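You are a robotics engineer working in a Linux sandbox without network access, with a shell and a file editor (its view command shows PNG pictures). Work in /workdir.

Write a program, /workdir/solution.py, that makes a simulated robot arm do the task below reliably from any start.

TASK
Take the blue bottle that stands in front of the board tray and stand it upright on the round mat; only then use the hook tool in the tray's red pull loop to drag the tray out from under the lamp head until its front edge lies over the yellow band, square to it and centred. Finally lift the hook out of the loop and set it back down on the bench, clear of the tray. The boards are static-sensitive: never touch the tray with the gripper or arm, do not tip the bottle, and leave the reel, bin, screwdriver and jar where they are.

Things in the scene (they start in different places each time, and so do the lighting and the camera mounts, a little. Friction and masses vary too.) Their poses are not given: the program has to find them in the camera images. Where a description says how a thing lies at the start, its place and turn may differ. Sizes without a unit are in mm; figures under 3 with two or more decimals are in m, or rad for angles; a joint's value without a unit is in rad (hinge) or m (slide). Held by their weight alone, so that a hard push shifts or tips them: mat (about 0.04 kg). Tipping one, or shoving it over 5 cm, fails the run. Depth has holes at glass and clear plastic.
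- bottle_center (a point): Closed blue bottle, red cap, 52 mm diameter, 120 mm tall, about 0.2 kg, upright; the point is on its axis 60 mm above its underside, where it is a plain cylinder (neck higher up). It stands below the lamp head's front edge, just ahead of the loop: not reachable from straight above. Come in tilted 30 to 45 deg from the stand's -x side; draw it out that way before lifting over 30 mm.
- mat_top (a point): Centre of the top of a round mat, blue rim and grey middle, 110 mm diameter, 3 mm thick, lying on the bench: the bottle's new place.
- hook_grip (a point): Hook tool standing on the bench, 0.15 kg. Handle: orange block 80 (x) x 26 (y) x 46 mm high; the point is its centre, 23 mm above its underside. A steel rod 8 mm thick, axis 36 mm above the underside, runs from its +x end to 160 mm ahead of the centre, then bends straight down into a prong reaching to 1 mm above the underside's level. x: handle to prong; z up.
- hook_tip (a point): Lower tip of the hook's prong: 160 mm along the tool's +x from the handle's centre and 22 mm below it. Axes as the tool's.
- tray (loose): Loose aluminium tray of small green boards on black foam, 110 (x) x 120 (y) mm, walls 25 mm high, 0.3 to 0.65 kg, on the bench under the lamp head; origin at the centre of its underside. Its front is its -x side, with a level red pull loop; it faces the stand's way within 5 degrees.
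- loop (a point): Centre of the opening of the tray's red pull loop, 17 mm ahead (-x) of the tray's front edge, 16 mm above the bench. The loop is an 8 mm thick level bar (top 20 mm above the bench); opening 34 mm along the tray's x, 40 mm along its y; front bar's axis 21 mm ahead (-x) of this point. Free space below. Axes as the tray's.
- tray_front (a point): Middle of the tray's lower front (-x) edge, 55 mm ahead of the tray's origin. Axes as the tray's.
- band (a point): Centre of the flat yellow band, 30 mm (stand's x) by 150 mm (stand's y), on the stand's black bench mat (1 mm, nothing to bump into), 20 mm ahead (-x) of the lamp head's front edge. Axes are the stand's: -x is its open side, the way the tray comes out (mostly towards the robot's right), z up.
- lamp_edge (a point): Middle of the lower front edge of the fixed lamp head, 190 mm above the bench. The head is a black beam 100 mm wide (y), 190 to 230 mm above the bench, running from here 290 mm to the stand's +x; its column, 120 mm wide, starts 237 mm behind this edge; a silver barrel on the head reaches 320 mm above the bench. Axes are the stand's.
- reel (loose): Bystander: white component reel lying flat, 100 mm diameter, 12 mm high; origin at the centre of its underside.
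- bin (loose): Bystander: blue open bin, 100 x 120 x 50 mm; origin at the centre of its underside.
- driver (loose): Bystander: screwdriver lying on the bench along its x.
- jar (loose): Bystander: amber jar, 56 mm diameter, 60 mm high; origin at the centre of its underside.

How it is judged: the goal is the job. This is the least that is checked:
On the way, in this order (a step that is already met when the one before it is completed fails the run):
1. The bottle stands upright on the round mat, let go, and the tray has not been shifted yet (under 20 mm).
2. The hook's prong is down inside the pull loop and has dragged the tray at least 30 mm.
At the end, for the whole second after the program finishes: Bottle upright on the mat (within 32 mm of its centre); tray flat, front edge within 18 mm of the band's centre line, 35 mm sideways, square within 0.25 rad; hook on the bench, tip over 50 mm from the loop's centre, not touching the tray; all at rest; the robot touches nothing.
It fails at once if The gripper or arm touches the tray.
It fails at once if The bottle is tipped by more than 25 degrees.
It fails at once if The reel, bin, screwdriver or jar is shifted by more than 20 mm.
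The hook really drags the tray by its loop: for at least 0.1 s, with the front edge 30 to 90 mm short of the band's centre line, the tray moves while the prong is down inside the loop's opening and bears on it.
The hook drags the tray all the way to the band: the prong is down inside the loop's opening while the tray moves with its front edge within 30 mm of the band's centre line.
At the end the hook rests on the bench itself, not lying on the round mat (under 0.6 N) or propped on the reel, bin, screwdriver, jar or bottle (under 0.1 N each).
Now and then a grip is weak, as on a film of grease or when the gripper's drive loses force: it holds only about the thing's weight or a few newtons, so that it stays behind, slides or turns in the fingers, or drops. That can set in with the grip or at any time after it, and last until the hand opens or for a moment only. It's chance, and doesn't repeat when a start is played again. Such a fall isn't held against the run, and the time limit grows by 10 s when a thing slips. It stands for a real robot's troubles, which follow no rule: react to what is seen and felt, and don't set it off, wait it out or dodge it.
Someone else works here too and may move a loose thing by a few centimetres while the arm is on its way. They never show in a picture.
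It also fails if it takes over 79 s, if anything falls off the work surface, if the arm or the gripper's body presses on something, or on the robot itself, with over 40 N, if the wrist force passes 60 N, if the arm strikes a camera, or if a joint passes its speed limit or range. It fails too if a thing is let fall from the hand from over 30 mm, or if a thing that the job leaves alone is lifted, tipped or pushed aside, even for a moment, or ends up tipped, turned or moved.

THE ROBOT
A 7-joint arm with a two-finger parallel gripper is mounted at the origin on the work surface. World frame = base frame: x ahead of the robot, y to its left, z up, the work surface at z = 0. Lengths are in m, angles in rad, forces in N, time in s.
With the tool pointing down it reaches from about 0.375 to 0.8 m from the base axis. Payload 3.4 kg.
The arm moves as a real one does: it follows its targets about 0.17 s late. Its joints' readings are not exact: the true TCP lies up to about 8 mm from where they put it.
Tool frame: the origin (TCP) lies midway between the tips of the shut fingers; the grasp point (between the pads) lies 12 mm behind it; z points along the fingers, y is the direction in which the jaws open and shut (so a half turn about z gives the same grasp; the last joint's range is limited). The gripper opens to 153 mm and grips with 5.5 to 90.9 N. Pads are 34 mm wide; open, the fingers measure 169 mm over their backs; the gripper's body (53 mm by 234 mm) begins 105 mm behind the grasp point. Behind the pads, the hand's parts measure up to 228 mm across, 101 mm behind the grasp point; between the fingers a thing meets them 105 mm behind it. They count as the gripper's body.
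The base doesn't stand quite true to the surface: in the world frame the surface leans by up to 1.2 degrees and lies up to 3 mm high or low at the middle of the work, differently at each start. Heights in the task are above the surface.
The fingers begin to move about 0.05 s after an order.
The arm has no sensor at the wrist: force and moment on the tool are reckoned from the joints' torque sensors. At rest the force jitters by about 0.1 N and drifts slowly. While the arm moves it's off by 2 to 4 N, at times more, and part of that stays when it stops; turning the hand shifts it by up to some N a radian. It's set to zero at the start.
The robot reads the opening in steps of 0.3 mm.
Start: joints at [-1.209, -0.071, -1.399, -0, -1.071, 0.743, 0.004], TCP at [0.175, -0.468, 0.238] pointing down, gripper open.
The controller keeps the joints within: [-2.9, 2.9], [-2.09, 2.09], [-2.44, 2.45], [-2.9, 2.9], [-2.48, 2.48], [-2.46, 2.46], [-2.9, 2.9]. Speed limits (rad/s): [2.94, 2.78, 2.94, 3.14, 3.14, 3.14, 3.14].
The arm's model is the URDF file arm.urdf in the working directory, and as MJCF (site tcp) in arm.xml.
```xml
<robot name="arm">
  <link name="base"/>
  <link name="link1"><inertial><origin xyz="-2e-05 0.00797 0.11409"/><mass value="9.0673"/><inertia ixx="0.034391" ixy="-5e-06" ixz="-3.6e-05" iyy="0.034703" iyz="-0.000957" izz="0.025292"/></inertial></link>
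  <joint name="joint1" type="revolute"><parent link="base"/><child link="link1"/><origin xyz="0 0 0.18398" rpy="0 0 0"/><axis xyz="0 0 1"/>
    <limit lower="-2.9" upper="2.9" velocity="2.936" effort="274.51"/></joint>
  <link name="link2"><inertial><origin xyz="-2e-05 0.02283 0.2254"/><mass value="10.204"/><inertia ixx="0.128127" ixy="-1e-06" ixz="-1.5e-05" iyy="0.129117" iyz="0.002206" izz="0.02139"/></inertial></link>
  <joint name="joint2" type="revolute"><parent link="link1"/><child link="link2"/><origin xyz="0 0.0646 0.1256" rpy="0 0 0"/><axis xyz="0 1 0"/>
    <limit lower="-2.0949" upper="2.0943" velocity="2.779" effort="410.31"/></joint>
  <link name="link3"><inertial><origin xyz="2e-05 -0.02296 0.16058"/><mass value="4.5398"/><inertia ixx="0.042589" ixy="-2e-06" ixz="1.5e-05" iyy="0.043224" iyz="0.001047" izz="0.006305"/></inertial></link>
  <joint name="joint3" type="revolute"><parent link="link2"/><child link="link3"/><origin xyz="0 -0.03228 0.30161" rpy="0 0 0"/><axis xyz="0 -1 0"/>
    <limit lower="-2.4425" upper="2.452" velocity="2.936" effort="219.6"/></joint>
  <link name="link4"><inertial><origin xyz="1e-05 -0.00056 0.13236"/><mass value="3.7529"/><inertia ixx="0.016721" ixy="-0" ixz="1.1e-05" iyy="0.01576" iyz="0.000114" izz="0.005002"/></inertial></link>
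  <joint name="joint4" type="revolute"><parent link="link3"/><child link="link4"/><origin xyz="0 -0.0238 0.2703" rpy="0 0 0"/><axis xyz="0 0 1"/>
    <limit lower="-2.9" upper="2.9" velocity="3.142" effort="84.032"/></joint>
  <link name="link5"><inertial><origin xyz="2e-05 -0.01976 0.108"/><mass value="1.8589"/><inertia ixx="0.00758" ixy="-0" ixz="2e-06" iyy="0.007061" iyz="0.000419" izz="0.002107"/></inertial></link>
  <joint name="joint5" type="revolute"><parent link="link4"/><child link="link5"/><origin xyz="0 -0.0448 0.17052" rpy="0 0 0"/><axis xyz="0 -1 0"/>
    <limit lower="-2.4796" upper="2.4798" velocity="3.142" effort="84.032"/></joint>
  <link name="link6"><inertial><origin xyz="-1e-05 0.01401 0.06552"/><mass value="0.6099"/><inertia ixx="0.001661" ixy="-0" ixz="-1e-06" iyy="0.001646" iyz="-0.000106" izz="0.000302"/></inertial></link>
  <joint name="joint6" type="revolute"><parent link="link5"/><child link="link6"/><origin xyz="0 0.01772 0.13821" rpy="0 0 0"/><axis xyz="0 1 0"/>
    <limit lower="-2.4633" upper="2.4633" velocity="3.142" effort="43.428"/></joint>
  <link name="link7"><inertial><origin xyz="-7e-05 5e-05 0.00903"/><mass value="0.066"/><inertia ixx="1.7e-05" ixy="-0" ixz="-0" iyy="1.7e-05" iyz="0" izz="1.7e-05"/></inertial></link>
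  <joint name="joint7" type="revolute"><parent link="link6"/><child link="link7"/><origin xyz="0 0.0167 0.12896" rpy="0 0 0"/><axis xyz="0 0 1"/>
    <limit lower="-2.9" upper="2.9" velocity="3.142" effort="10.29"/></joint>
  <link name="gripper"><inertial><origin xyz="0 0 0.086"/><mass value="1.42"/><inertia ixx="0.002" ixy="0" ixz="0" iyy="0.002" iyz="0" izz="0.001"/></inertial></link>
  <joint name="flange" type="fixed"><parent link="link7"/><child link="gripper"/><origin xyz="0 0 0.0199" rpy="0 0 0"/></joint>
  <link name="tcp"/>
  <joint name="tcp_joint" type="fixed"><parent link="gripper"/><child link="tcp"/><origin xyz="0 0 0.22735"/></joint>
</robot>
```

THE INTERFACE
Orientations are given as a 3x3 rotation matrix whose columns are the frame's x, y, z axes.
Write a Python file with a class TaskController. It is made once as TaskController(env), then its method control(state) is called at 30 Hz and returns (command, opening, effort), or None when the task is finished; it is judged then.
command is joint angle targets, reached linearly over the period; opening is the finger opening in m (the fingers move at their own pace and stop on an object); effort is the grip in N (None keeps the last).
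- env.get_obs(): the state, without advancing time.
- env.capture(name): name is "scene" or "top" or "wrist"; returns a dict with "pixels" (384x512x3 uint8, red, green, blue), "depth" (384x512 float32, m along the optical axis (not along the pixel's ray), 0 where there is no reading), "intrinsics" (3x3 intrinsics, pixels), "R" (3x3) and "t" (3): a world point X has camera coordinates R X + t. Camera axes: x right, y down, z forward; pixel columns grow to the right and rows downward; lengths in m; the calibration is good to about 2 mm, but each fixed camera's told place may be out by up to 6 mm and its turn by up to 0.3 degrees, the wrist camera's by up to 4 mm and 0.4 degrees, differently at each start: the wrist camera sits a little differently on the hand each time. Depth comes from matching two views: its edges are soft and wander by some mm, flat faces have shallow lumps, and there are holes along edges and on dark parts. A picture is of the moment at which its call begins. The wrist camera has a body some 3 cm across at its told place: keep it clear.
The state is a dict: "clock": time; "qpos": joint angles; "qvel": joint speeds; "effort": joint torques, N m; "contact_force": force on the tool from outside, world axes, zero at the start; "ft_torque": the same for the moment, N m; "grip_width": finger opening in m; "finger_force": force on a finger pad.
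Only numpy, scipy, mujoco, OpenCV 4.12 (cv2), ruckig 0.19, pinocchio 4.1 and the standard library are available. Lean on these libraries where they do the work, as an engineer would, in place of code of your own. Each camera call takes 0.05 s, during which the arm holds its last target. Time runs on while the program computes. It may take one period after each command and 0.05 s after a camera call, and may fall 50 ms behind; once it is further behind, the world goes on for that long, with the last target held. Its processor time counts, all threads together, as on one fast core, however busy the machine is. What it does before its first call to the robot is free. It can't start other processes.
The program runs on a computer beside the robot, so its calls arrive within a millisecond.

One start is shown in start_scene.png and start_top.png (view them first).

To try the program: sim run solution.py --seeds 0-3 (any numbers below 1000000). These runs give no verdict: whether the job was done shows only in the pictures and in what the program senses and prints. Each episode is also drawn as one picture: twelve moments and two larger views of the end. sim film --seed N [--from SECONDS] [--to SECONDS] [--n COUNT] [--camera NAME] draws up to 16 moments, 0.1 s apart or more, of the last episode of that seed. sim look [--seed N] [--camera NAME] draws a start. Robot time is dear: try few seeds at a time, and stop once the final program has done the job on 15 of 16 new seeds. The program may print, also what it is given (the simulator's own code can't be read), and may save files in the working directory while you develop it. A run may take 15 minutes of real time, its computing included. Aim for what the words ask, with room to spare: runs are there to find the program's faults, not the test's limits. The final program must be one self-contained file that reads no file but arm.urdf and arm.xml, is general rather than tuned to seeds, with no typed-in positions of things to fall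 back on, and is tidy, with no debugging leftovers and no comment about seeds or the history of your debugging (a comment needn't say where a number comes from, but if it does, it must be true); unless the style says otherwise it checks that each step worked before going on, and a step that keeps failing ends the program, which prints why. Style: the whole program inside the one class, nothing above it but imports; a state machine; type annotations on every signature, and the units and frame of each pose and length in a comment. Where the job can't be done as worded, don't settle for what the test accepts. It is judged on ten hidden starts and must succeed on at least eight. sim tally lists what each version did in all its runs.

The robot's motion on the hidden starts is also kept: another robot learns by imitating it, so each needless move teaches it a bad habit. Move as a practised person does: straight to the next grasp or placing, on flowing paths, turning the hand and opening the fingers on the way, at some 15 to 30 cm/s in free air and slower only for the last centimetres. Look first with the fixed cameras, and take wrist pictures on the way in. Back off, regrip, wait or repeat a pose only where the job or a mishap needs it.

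```bash
cd /workdir; ls -la; cat arm.xml; sim --help; nproc
```

View /workdir/start_scene.png

View /workdir/start_top.png

```text
total 540
drwxr-xr-x  3 agent agent   4096 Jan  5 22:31 .
drwxr-xr-x 23 root  root    4096 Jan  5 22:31 ..
-rw-r--r--  1 agent agent   3488 Jan  1  1970 arm.urdf
-rw-r--r--  1 agent agent   2423 Jan  1  1970 arm.xml
drwxr-xr-x  2 agent agent   4096 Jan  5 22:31 pics
-rw-r--r--  1 agent agent 274694 Jan  1  1970 start_scene.png
-rw-r--r--  1 agent agent 253908 Jan  1  1970 start_top.png
<mujoco model="arm">
  <compiler angle="radian" eulerseq="XYZ"/>
  <worldbody>
    <body name="link1" pos="0 0 0.18398" euler="0 0 0">
      <joint name="joint1" axis="0 0 1" range="-2.9 2.9" armature="11.5"/>
      <inertial pos="-2e-05 0.00797 0.11409" mass="9.0673" fullinertia="0.034391 0.034703 0.025292 -5e-06 -3.6e-05 -0.000957"/>
      <body name="link2" pos="0 0.0646 0.1256" euler="0 0 0">
        <joint name="joint2" axis="0 1 0" range="-2.0949 2.0943" armature="19.7"/>
        <inertial pos="-2e-05 0.02283 0.2254" mass="10.204" fullinertia="0.128127 0.129117 0.02139 -1e-06 -1.5e-05 0.002206"/>
        <body name="link3" pos="0 -0.03228 0.30161" euler="0 0 0">
          <joint name="joint3" axis="0 -1 0" range="-2.4425 2.452" armature="10.8"/>
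          <inertial pos="2e-05 -0.02296 0.16058" mass="4.5398" fullinertia="0.042589 0.043224 0.006305 -2e-06 1.5e-05 0.001047"/>
          <body name="link4" pos="0 -0.0238 0.2703" euler="0 0 0">
            <joint name="joint4" axis="0 0 1" range="-2.9 2.9" armature="1.33"/>
            <inertial pos="1e-05 -0.00056 0.13236" mass="3.7529" fullinertia="0.016721 0.01576 0.005002 -0 1.1e-05 0.000114"/>
            <body name="link5" pos="0 -0.0448 0.17052" euler="0 0 0">
              <joint name="joint5" axis="0 -1 0" range="-2.4796 2.4798" armature="0.683"/>
              <inertial pos="2e-05 -0.01976 0.108" mass="1.8589" fullinertia="0.00758 0.007061 0.002107 -0 2e-06 0.000419"/>
              <body name="link6" pos="0 0.01772 0.13821" euler="0 0 0">
                <joint name="joint6" axis="0 1 0" range="-2.4633 2.4633" armature="0.244"/>
                <inertial pos="-1e-05 0.01401 0.06552" mass="0.6099" fullinertia="0.001661 0.001646 0.000302 -0 -1e-06 -0.000106"/>
                <body name="link7" pos="0 0.0167 0.12896" euler="0 0 0">
                  <joint name="joint7" axis="0 0 1" range="-2.9 2.9" armature="0.0309"/>
                  <inertial pos="-7e-05 5e-05 0.00903" mass="0.066" fullinertia="1.7e-05 1.7e-05 1.7e-05 -0 -0 0"/>
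                  <body name="gripper" pos="0 0 0.0199" euler="0 0 0">
                    <inertial pos="0 0 0.086" mass="1.42" diaginertia="0.002 0.002 0.001"/>
                    <site name="tcp" pos="0 0 0.22735"/>
                  </body>
                </body>
              </body>
            </body>
          </body>
        </body>
      </body>
    </body>
  </worldbody>
</mujoco>usage: sim [-h] {run,look,film,tally} ...

positional arguments:
  {run,look,film,tally}

options:
  -h, --help            show this help message and exit
4
```

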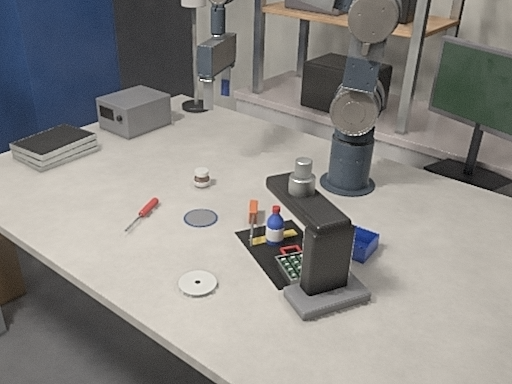

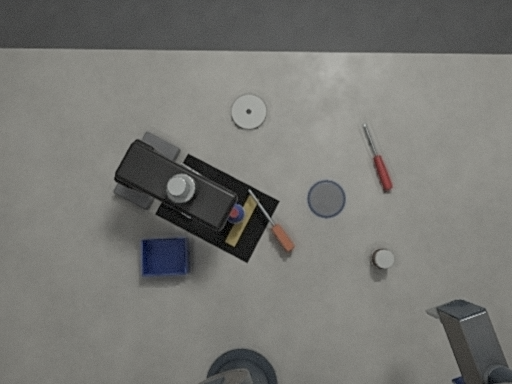

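```bash
cd /workdir; for c in run look film tally; do sim $c --help; done; ls pics; sim tally; python3 -c "import mujoco,cv2,ruckig,pinocchio,scipy;print(mujoco.__version__,scipy.__version__)"; python3 -c "import matplotlib; print(1)"
```

```text
usage: sim run [-h] [--seeds SEEDS] [--film] program

positional arguments:
  program

options:
  -h, --help     show this help message and exit
  --seeds SEEDS
  --film
usage: sim look [-h] [--seed SEED] [--camera CAMERA]

options:
  -h, --help       show this help message and exit
  --seed SEED
  --camera CAMERA
usage: sim film [-h] [--seed SEED] [--from START] [--to STOP] [--n N]
                [--camera CAMERA]

options:
  -h, --help       show this help message and exit
  --seed SEED
  --from START
  --to STOP
  --n N
  --camera CAMERA
usage: sim tally [-h] [program]

positional arguments:
  program

options:
  -h, --help  show this help message and exit
no runs yet
3.10.0 1.16.1
Traceback (most recent call last):
  File "<string>", line 1, in <module>
    import matplotlib; print(1)
    ^^^^^^^^^^^^^^^^^
ModuleNotFoundError: No module named 'matplotlib'
```

```bash
cd /workdir; mkdir -p data; cat > grab.py <<'E'
import numpy as np, pickle, os, time
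class TaskController:
    def __init__(s, env): s.env=env
    def control(s, st):
        d={n:s.env.capture(n) for n in ("scene","top","wrist")}
        d['state']=st
        k="%.5f"%abs(d['top']['t'][0])
        pickle.dump(d,open(f"data/g_{k}.pkl","wb"))
        print(k, st)
        return None
E
sim run grab.py --seeds 0-7; ls data pics; sim look --seed 1 --camera wrist
```

```text
seed 0: ran (1.45 s)
  peaks (forces smoothed over 0.04 s; joint_speed as a share of its limit): {'wrist_N': 0.02, 'joint_speed': 0.0}
  printed:
    0.05433 {'clock': 0.0, 'qpos': array([-1.20932647e+00, -7.05021178e-02, -1.39856117e+00,  8.90213274e-05,
           -1.07124675e+00,  7.42720169e-01,  3.75525723e-03]), 'qvel': array([-0.00097357, -0.00037847, -0.0003302 , -0.00021781,  0.00023625,
            0.00206798,  0.00013752]), 'effort': array([-2.59770166e-01, -3.63187596e+01,  4.32941298e+01, -1.73519639e+00,
            3.40671134e+00, -6.17070969e-02,  4.27529717e-02]), 'contact_force': array([0., 0., 0.]), 'ft_torque': array([-0.00287144, -0.00185735, -0.0043191 ]), 'finger_force': 0.0, 'grip_width': 0.15277500000000002}
seed 1: ran (1.45 s)
  peaks (forces smoothed over 0.04 s; joint_speed as a share of its limit): {'wrist_N': 0.03, 'joint_speed': 0.0}
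  printed:
    0.03242 {'clock': 0.0, 'qpos': array([-1.20930105e+00, -7.04668862e-02, -1.39861040e+00,  4.25036898e-05,
           -1.07123508e+00,  7.42810578e-01,  3.68514109e-03]), 'qvel': array([-7.74669489e-04, -2.97094875e-05,  8.18962796e-04,  9.83171174e-04,
            7.44409697e-04, -1.84717767e-05,  5.07297849e-04]), 'effort': array([ 5.16682585e-01, -3.66152374e+01,  4.33260699e+01, -1.47154153e+00,
            3.40659752e+00, -2.22125849e-02,  4.21578175e-02]), 'contact_force': array([0., 0., 0.]), 'ft_torque': array([ 0.00426214, -0.00975157,  0.0028851 ]), 'finger_force': 0.0, 'grip_width': 0.15277500000000002}
seed 2: ran (1.45 s)
  peaks (forces smoothed over 0.04 s; joint_speed as a share of its limit): {'wrist_N': 0.03, 'joint_speed': 0.0}
  printed:
    0.06716 {'clock': 0.0, 'qpos': array([-1.20924090e+00, -7.04690169e-02, -1.39858768e+00,  8.88187845e-05,
           -1.07127544e+00,  7.42842765e-01,  3.70877483e-03]), 'qvel': array([ 6.00995346e-04,  3.48867364e-04,  6.61345306e-04, -7.69253845e-04,
            5.80827347e-04,  6.71076272e-04, -6.67614514e-05]), 'effort': array([-4.41015993e-01, -3.62409833e+01,  4.32425087e+01, -1.40325697e+00,
            3.42771855e+00, -6.30447908e-02, -7.41675839e-03]), 'contact_force': array([0., 0., 0.]), 'ft_torque': array([ 0.0010734 ,  0.00560002, -0.00304998]), 'finger_force': 0.0, 'grip_width': 0.15277500000000002}
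seed 3: ran (1.45 s)
  peaks (forces smoothed over 0.04 s; joint_speed as a share of its limit): {'wrist_N': 0.03, 'joint_speed': 0.0}
  printed:
    0.04327 {'clock': 0.0, 'qpos': array([-1.20927096e+00, -7.04701989e-02, -1.39953236e+00,  9.16741959e-05,
           -1.07118545e+00,  7.42786903e-01,  3.72021044e-03]), 'qvel': array([-6.40126756e-05,  3.99349387e-04,  1.76685852e-04, -2.02295963e-04,
           -8.67200066e-04, -1.50885075e-03, -1.39575782e-04]), 'effort': array([-7.27729272e-01, -3.70280161e+01,  4.12794727e+01, -1.96636687e+00,
            3.32344695e+00,  1.92291110e-02,  5.16083263e-02]), 'contact_force': array([0., 0., 0.]), 'ft_torque': array([-0.00283664, -0.00394344, -0.0060302 ]), 'finger_force': 0.0, 'grip_width': 0.15277500000000002}
seed 4: ran (1.45 s)
  peaks (forces smoothed over 0.04 s; joint_speed as a share of its limit): {'wrist_N': 0.03, 'joint_speed': 0.0}
  printed:
    0.04321 {'clock': 0.0, 'qpos': array([-1.20929149e+00, -7.04646981e-02, -1.39950683e+00,  1.00447504e-04,
           -1.07122588e+00,  7.42786349e-01,  3.64300254e-03]), 'qvel': array([-0.00023139, -0.00048198, -0.0004666 ,  0.00043517,  0.00013486,
           -0.00053894,  0.00016346]), 'effort': array([ 4.28532452e-01, -3.69351101e+01,  4.12614738e+01, -1.55881620e+00,
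            3.32003219e+00,  4.31460013e-02, -1.85813743e-02]), 'contact_force': array([0., 0., 0.]), 'ft_torque': array([ 0.0112006 , -0.00804474,  0.01202816]), 'finger_force': 0.0, 'grip_width': 0.15277500000000002}
seed 5: ran (1.45 s)
  peaks (forces smoothed over 0.04 s; joint_speed as a share of its limit): {'wrist_N': 0.02, 'joint_speed': 0.0}
  printed:
    0.04788 {'clock': 0.0, 'qpos': array([-1.20927326e+00, -7.05085196e-02, -1.39860684e+00,  2.89026613e-05,
           -1.07122288e+00,  7.42752063e-01,  3.63238847e-03]), 'qvel': array([-0.00047912, -0.00088957,  0.00024262,  0.00024678,  0.00087318,
           -0.00146493, -0.00041104]), 'effort': array([ -0.35455529, -36.01352327,  43.27991545,  -1.82040654,
             3.42778432,  -0.09199228,   0.06168149]), 'contact_force': array([0., 0., 0.]), 'ft_torque': array([-0.00094658,  0.00253369,  0.00406154]), 'finger_force': 0.0, 'grip_width': 0.15277500000000002}
seed 6: ran (1.45 s)
  peaks (forces smoothed over 0.04 s; joint_speed as a share of its limit): {'wrist_N': 0.03, 'joint_speed': 0.0}
  printed:
    0.06744 {'clock': 0.0, 'qpos': array([-1.20933749e+00, -7.05104088e-02, -1.39860815e+00,  5.73644198e-05,
           -1.07128640e+00,  7.42834372e-01,  3.69378101e-03]), 'qvel': array([-3.95227889e-05, -6.12889110e-04, -2.12309436e-04,  5.83603063e-04,
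           -1.27889903e-04, -1.02896788e-03,  2.34159605e-05]), 'effort': array([ 3.93890641e-01, -3.64083747e+01,  4.32990916e+01, -1.55832140e+00,
            3.35159903e+00, -2.61056194e-02,  9.62224085e-03]), 'contact_force': array([0., 0., 0.]), 'ft_torque': array([0.00492763, 0.00179322, 0.00228547]), 'finger_force': 0.0, 'grip_width': 0.15277500000000002}
seed 7: ran (1.45 s)
  peaks (forces smoothed over 0.04 s; joint_speed as a share of its limit): {'wrist_N': 0.03, 'joint_speed': 0.0}
  printed:
    0.04835 {'clock': 0.0, 'qpos': array([-1.20931107e+00, -7.04677227e-02, -1.39861567e+00,  2.04782394e-05,
           -1.07122930e+00,  7.42760357e-01,  3.69177199e-03]), 'qvel': array([ 0.00012371,  0.00015192,  0.00103265, -0.00051807,  0.00041526,
            0.00057048, -0.000251  ]), 'effort': array([ -0.57829544, -36.26264108,  43.21098481,  -1.8018667 ,
             3.4027161 ,  -0.11647899,   0.04616074]), 'contact_force': array([0., 0., 0.]), 'ft_torque': array([-0.00601503,  0.00402818,  0.01091259]), 'finger_force': 0.0, 'grip_width': 0.15277500000000002}
8 run
data:
g_0.03242.pkl
g_0.04321.pkl
g_0.04327.pkl
g_0.04788.pkl
g_0.04835.pkl
g_0.05433.pkl
g_0.06716.pkl
g_0.06744.pkl

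pics:
picture: /workdir/pics/look_1.png
```

```bash
cd /workdir/data; i=0; for k in 05433 03242 06716 04327 04321 04788 06744 04835; do mv g_0.$k.pkl s$i.pkl; i=$((i+1)); done; cd ..; cat > v.py <<'E'
import pickle,cv2,numpy as np,mujoco
np.set_printoptions(precision=4,suppress=True)
D=[pickle.load(open(f'data/s{i}.pkl','rb')) for i in range(8)]
for n in ('top','scene'):
    im=np.vstack([np.hstack([D[r*4+c][n]['pixels'] for c in range(4)]) for r in range(2)])
    cv2.imwrite(f'pics/all_{n}.png',im[...,::-1])
m=mujoco.MjModel.from_xml_path('arm.xml');d=mujoco.MjData(m)
for x in D[:3]:
    for n in ('top','scene','wrist'):
        c=x[n];print(n,c['intrinsics'].ravel(),-c['R'].T@c['t'],c['R'][2])
    d.qpos[:]=x['state']['qpos'];mujoco.mj_kinematics(m,d)
    R=d.site_xmat[0].reshape(3,3);p=d.site_xpos[0]
    print(p,R,'cam in tool',R.T@(-c['R'].T@c['t']-p),R.T@c['R'].T,sep='\n')
E
python3 v.py
```

View /workdir/pics/all_top.png

View /workdir/pics/all_scene.png

View /workdir/pics/look_1.png

```text
top [442.8245   0.     261.2353   0.     442.8245 197.1407   0.       0.
   1.    ] [ 0.4156 -0.0689  1.2683] [ 0.1008  0.0083 -0.9949]
scene [527.2514   0.     249.0262   0.     527.2514 196.9189   0.       0.
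   1.    ] [1.5353 0.7626 0.906 ] [-0.6733 -0.5308 -0.5147]
wrist [349.2433   0.     259.9575   0.     349.2433 188.4906   0.       0.
   1.    ] [ 0.2012 -0.5392  0.4452] [-0.0806  0.2175 -0.9727]
[ 0.1751 -0.4683  0.2383]
[[-0.3502  0.9367 -0.0001]
 [ 0.9367  0.3502  0.0004]
 [ 0.0004  0.0001 -1.    ]]
cam in tool
[-0.0755 -0.0004 -0.2069]
[[-0.0003  0.9728  0.2316]
 [-1.     -0.0005  0.0005]
 [ 0.0006 -0.2316  0.9728]]
top [442.8245   0.     261.2353   0.     442.8245 197.1407   0.       0.
   1.    ] [ 0.419  -0.0428  1.2886] [ 0.0941 -0.0004 -0.9956]
scene [527.2514   0.     249.0262   0.     527.2514 196.9189   0.       0.
   1.    ] [1.5518 0.7522 0.8383] [-0.6947 -0.5289 -0.4875]
wrist [349.2433   0.     259.9575   0.     349.2433 188.4906   0.       0.
   1.    ] [ 0.2012 -0.5392  0.4452] [-0.0807  0.2175 -0.9727]
[ 0.1751 -0.4682  0.2383]
[[-0.3502  0.9367 -0.0002]
 [ 0.9367  0.3502  0.0006]
 [ 0.0006  0.     -1.    ]]
cam in tool
[-0.0755 -0.0004 -0.207 ]
[[-0.0002  0.9729  0.2314]
 [-1.     -0.0004  0.0006]
 [ 0.0007 -0.2314  0.9729]]
top [442.8245   0.     261.2353   0.     442.8245 197.1407   0.       0.
   1.    ] [ 0.4046 -0.0452  1.2913] [ 0.1096 -0.0109 -0.9939]
scene [527.2514   0.     249.0262   0.     527.2514 196.9189   0.       0.
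   1.    ] [1.5512 0.7665 0.8947] [-0.6682 -0.5395 -0.5122]
wrist [349.2433   0.     259.9575   0.     349.2433 188.4906   0.       0.
   1.    ] [ 0.2012 -0.5391  0.4452] [-0.0806  0.2175 -0.9727]
[ 0.1751 -0.4682  0.2383]
[[-0.3503  0.9366 -0.0001]
 [ 0.9366  0.3503  0.0006]
 [ 0.0006  0.0001 -1.    ]]
cam in tool
[-0.0755 -0.0004 -0.207 ]
[[-0.0002  0.9729  0.2314]
 [-1.     -0.0003  0.0006]
 [ 0.0006 -0.2314  0.9729]]
```

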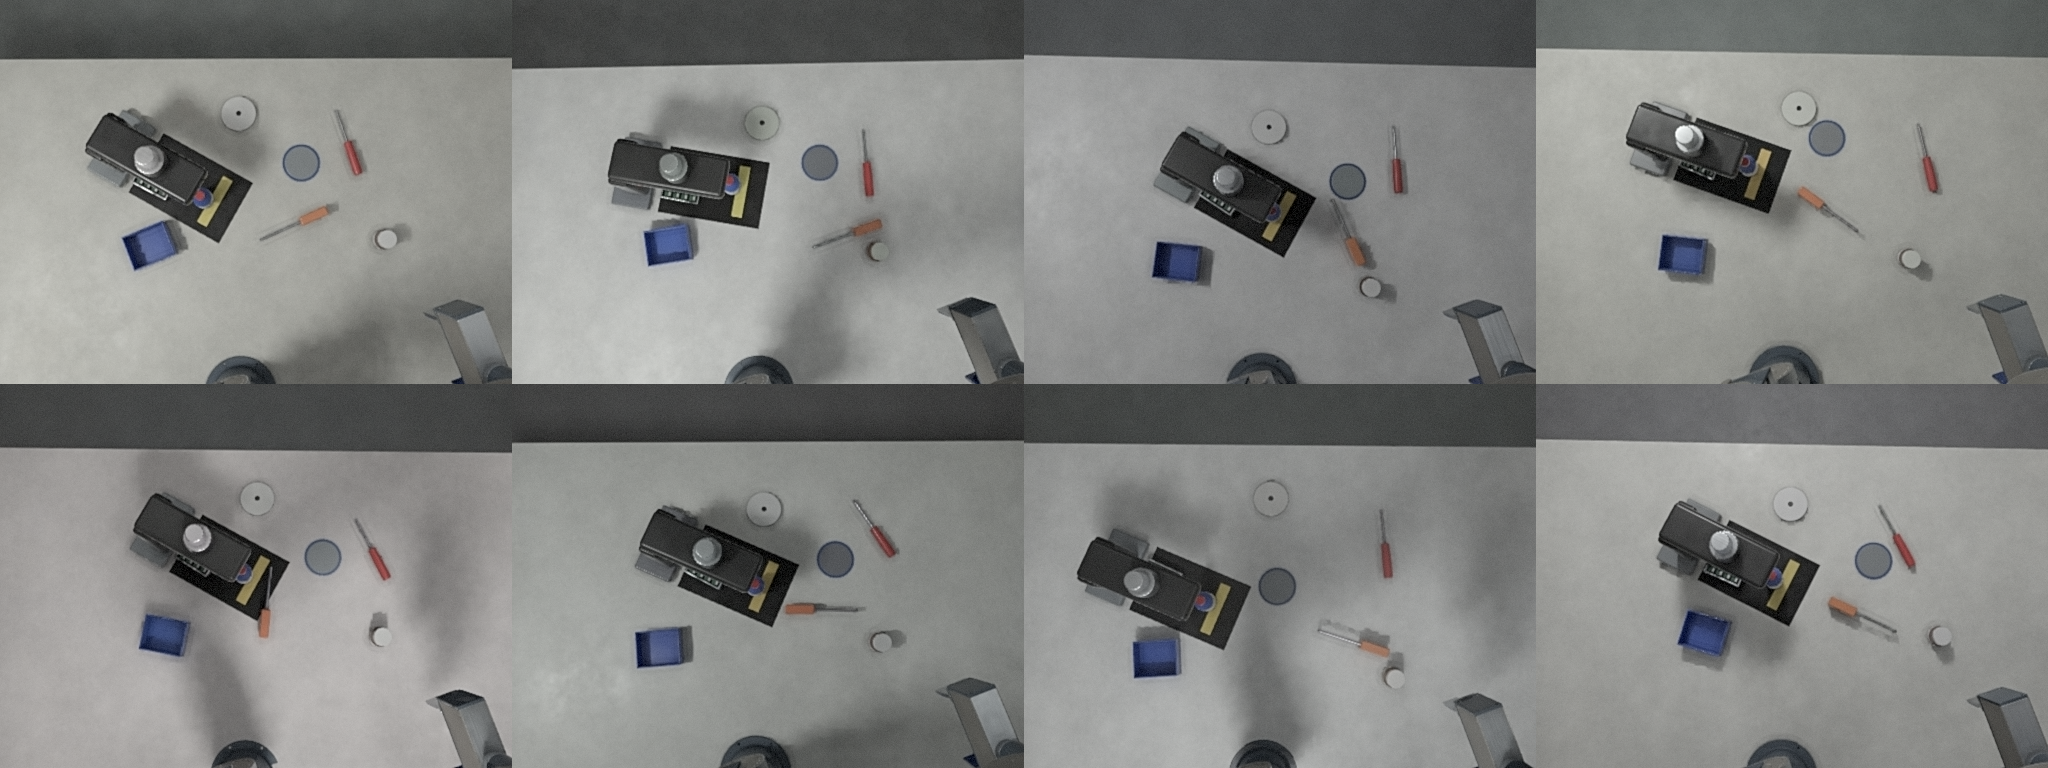

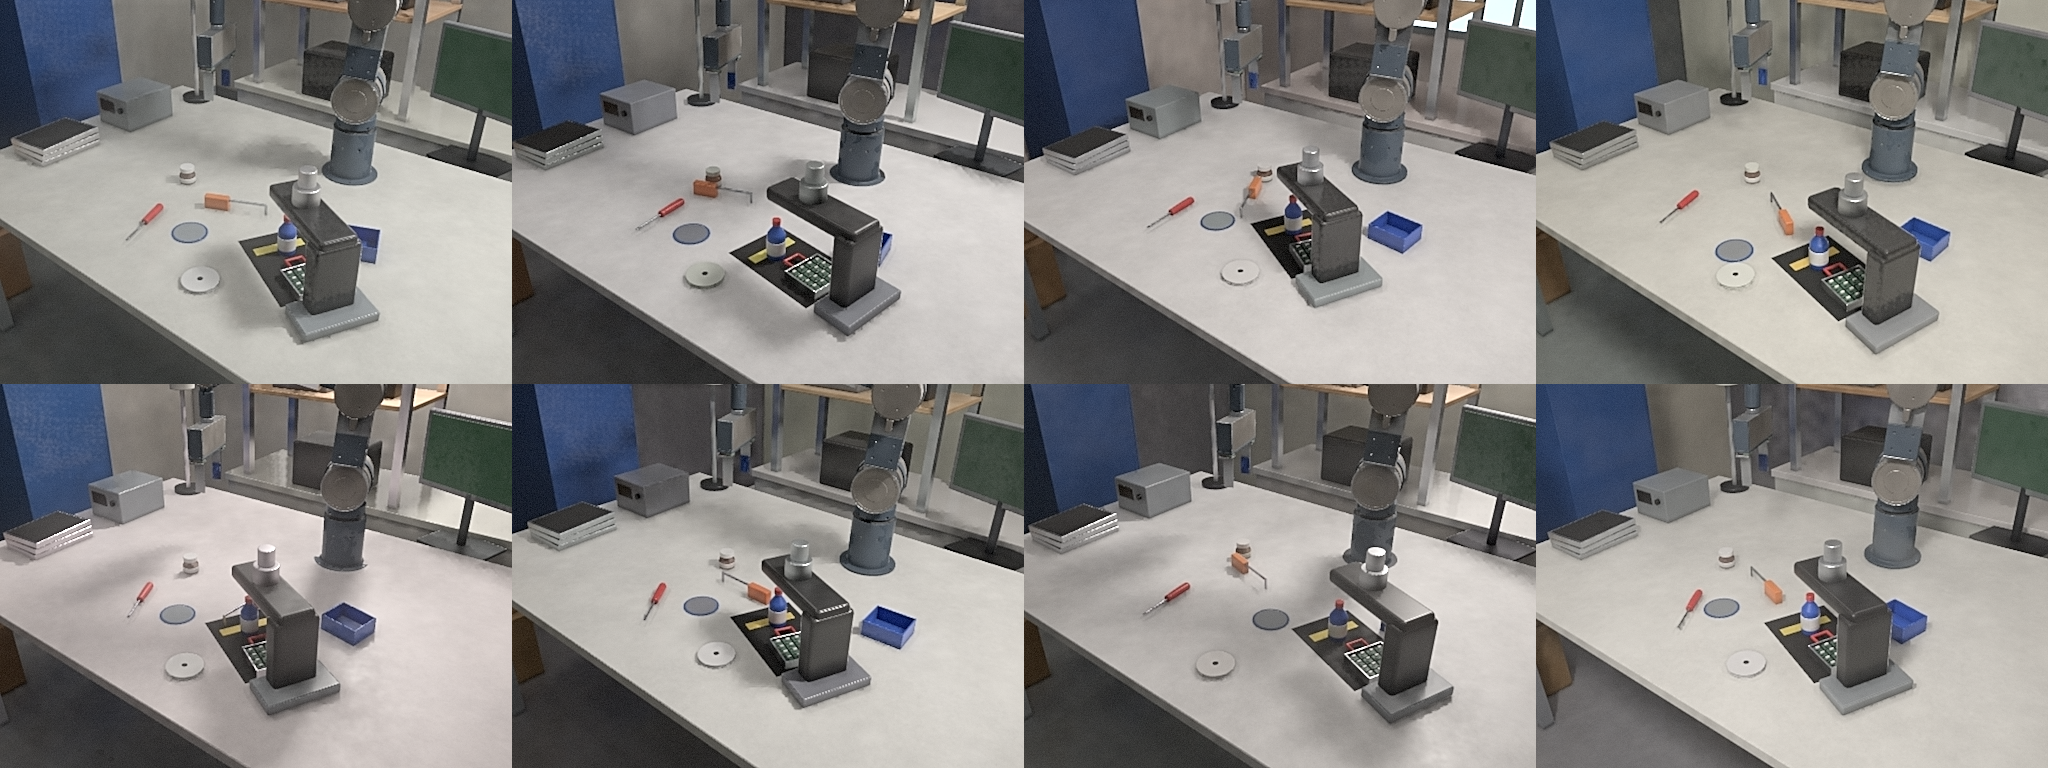

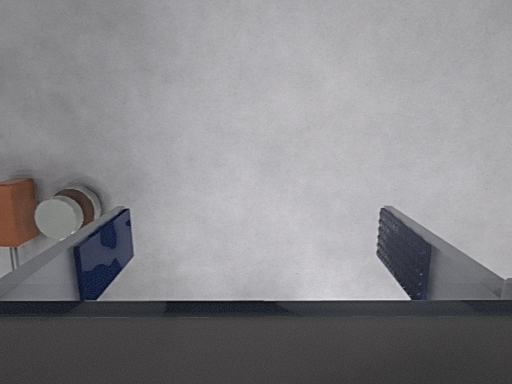

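```bash
cd /workdir; cat > v2.py <<'E'
import pickle,cv2,numpy as np
np.set_printoptions(precision=4,suppress=True)
D=[pickle.load(open(f'data/s{i}.pkl','rb')) for i in range(8)]
def cloud(c):
    K=c['intrinsics'];v,u=np.mgrid[:384,:512]
    r=np.stack([(u-K[0,2])/K[0,0],(v-K[1,2])/K[1,1],np.ones_like(u)],-1)
    return (r*c['depth'][...,None]-c['t'])@c['R']
rows=[]
for i,n,box in ((1,'top',(90,90,410,290)),(4,'top',(110,90,430,290)),(2,'scene',(140,120,380,270)),(1,'scene',(150,160,390,310))):
    c=D[i][n];P=cloud(c);z=cv2.applyColorMap(np.clip((P[...,2]+.02)/.15*255,0,255).astype('u1'),cv2.COLORMAP_TURBO);z[c['depth']==0]=0
    a,b,e,f=box
    rows.append(np.hstack([cv2.resize(x[b:f,a:e],(960,600),interpolation=cv2.INTER_NEAREST) for x in (c['pixels'][...,::-1],z)]))
cv2.imwrite('pics/a.png',np.vstack(rows[:2]));cv2.imwrite('pics/b.png',np.vstack(rows[2:]))
rows=[]
for i in range(4):
    c=D[i]['wrist'];z=cv2.applyColorMap(np.clip((c['depth']-.1)/.4*255,0,255).astype('u1'),cv2.COLORMAP_TURBO);z[c['depth']==0]=0
    rows.append(np.vstack([c['pixels'][...,::-1],z]))
cv2.imwrite('pics/c.png',np.hstack(rows))
for d in D:
  for n in ('top','scene','wrist'):
    P=cloud(d[n])[d[n]['depth']>0]
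    P=P[(abs(P[:,2])<.03)&(P[:,0]>.0)&(P[:,0]<.85)&(abs(P[:,1])<.6)]
    A=np.c_[P[:,0]-.5,P[:,1],np.ones(len(P))];k=np.ones(len(P),bool)
    for t in (.01,.006,.004):
        w=np.linalg.lstsq(A[k],P[k,2],rcond=None)[0];r=P[:,2]-A@w;k=abs(r)<t
    print(n,w,np.median(abs(r)).round(4),end=' | ')
  print()
E
python3 v2.py
```

View /workdir/pics/a.png

View /workdir/pics/b.png

View /workdir/pics/c.png

```text
top [-0.0009  0.0125  0.0058] 0.0019 | scene [-0.0046  0.0146  0.0078] 0.0018 | wrist [-0.0068  0.025   0.0045] 0.0006 | 
top [-0.0182  0.0041 -0.0036] 0.002 | scene [-0.0165  0.0018 -0.0066] 0.0019 | wrist [-0.0268  0.0119 -0.    ] 0.0006 | 
top [0.0064 0.0143 0.0017] 0.002 | scene [ 0.0032  0.0187 -0.0042] 0.0019 | wrist [-0.0103  0.0236 -0.0022] 0.0006 | 
top [ 0.0192  0.0023 -0.0002] 0.002 | scene [ 0.0208  0.004  -0.0021] 0.0019 | wrist [0.0109 0.0196 0.0017] 0.0006 | 
top [-0.0139 -0.0036 -0.0017] 0.002 | scene [-0.0153 -0.0033  0.0094] 0.0018 | wrist [-0.0224  0.0096  0.0013] 0.0006 | 
top [-0.0009  0.0175  0.0009] 0.0019 | scene [-0.0039  0.0146  0.0057] 0.0018 | wrist [-0.0118  0.0277 -0.0028] 0.0006 | 
top [-0.0138 -0.0009  0.0033] 0.0019 | scene [-0.0125  0.0033  0.0039] 0.0018 | wrist [-0.0242  0.0169  0.0058] 0.0006 | 
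top [0.0127 0.0152 0.0014] 0.0019 | scene [0.006  0.0166 0.0024] 0.0018 | wrist [-0.0046  0.0303  0.0029] 0.0006 |
```

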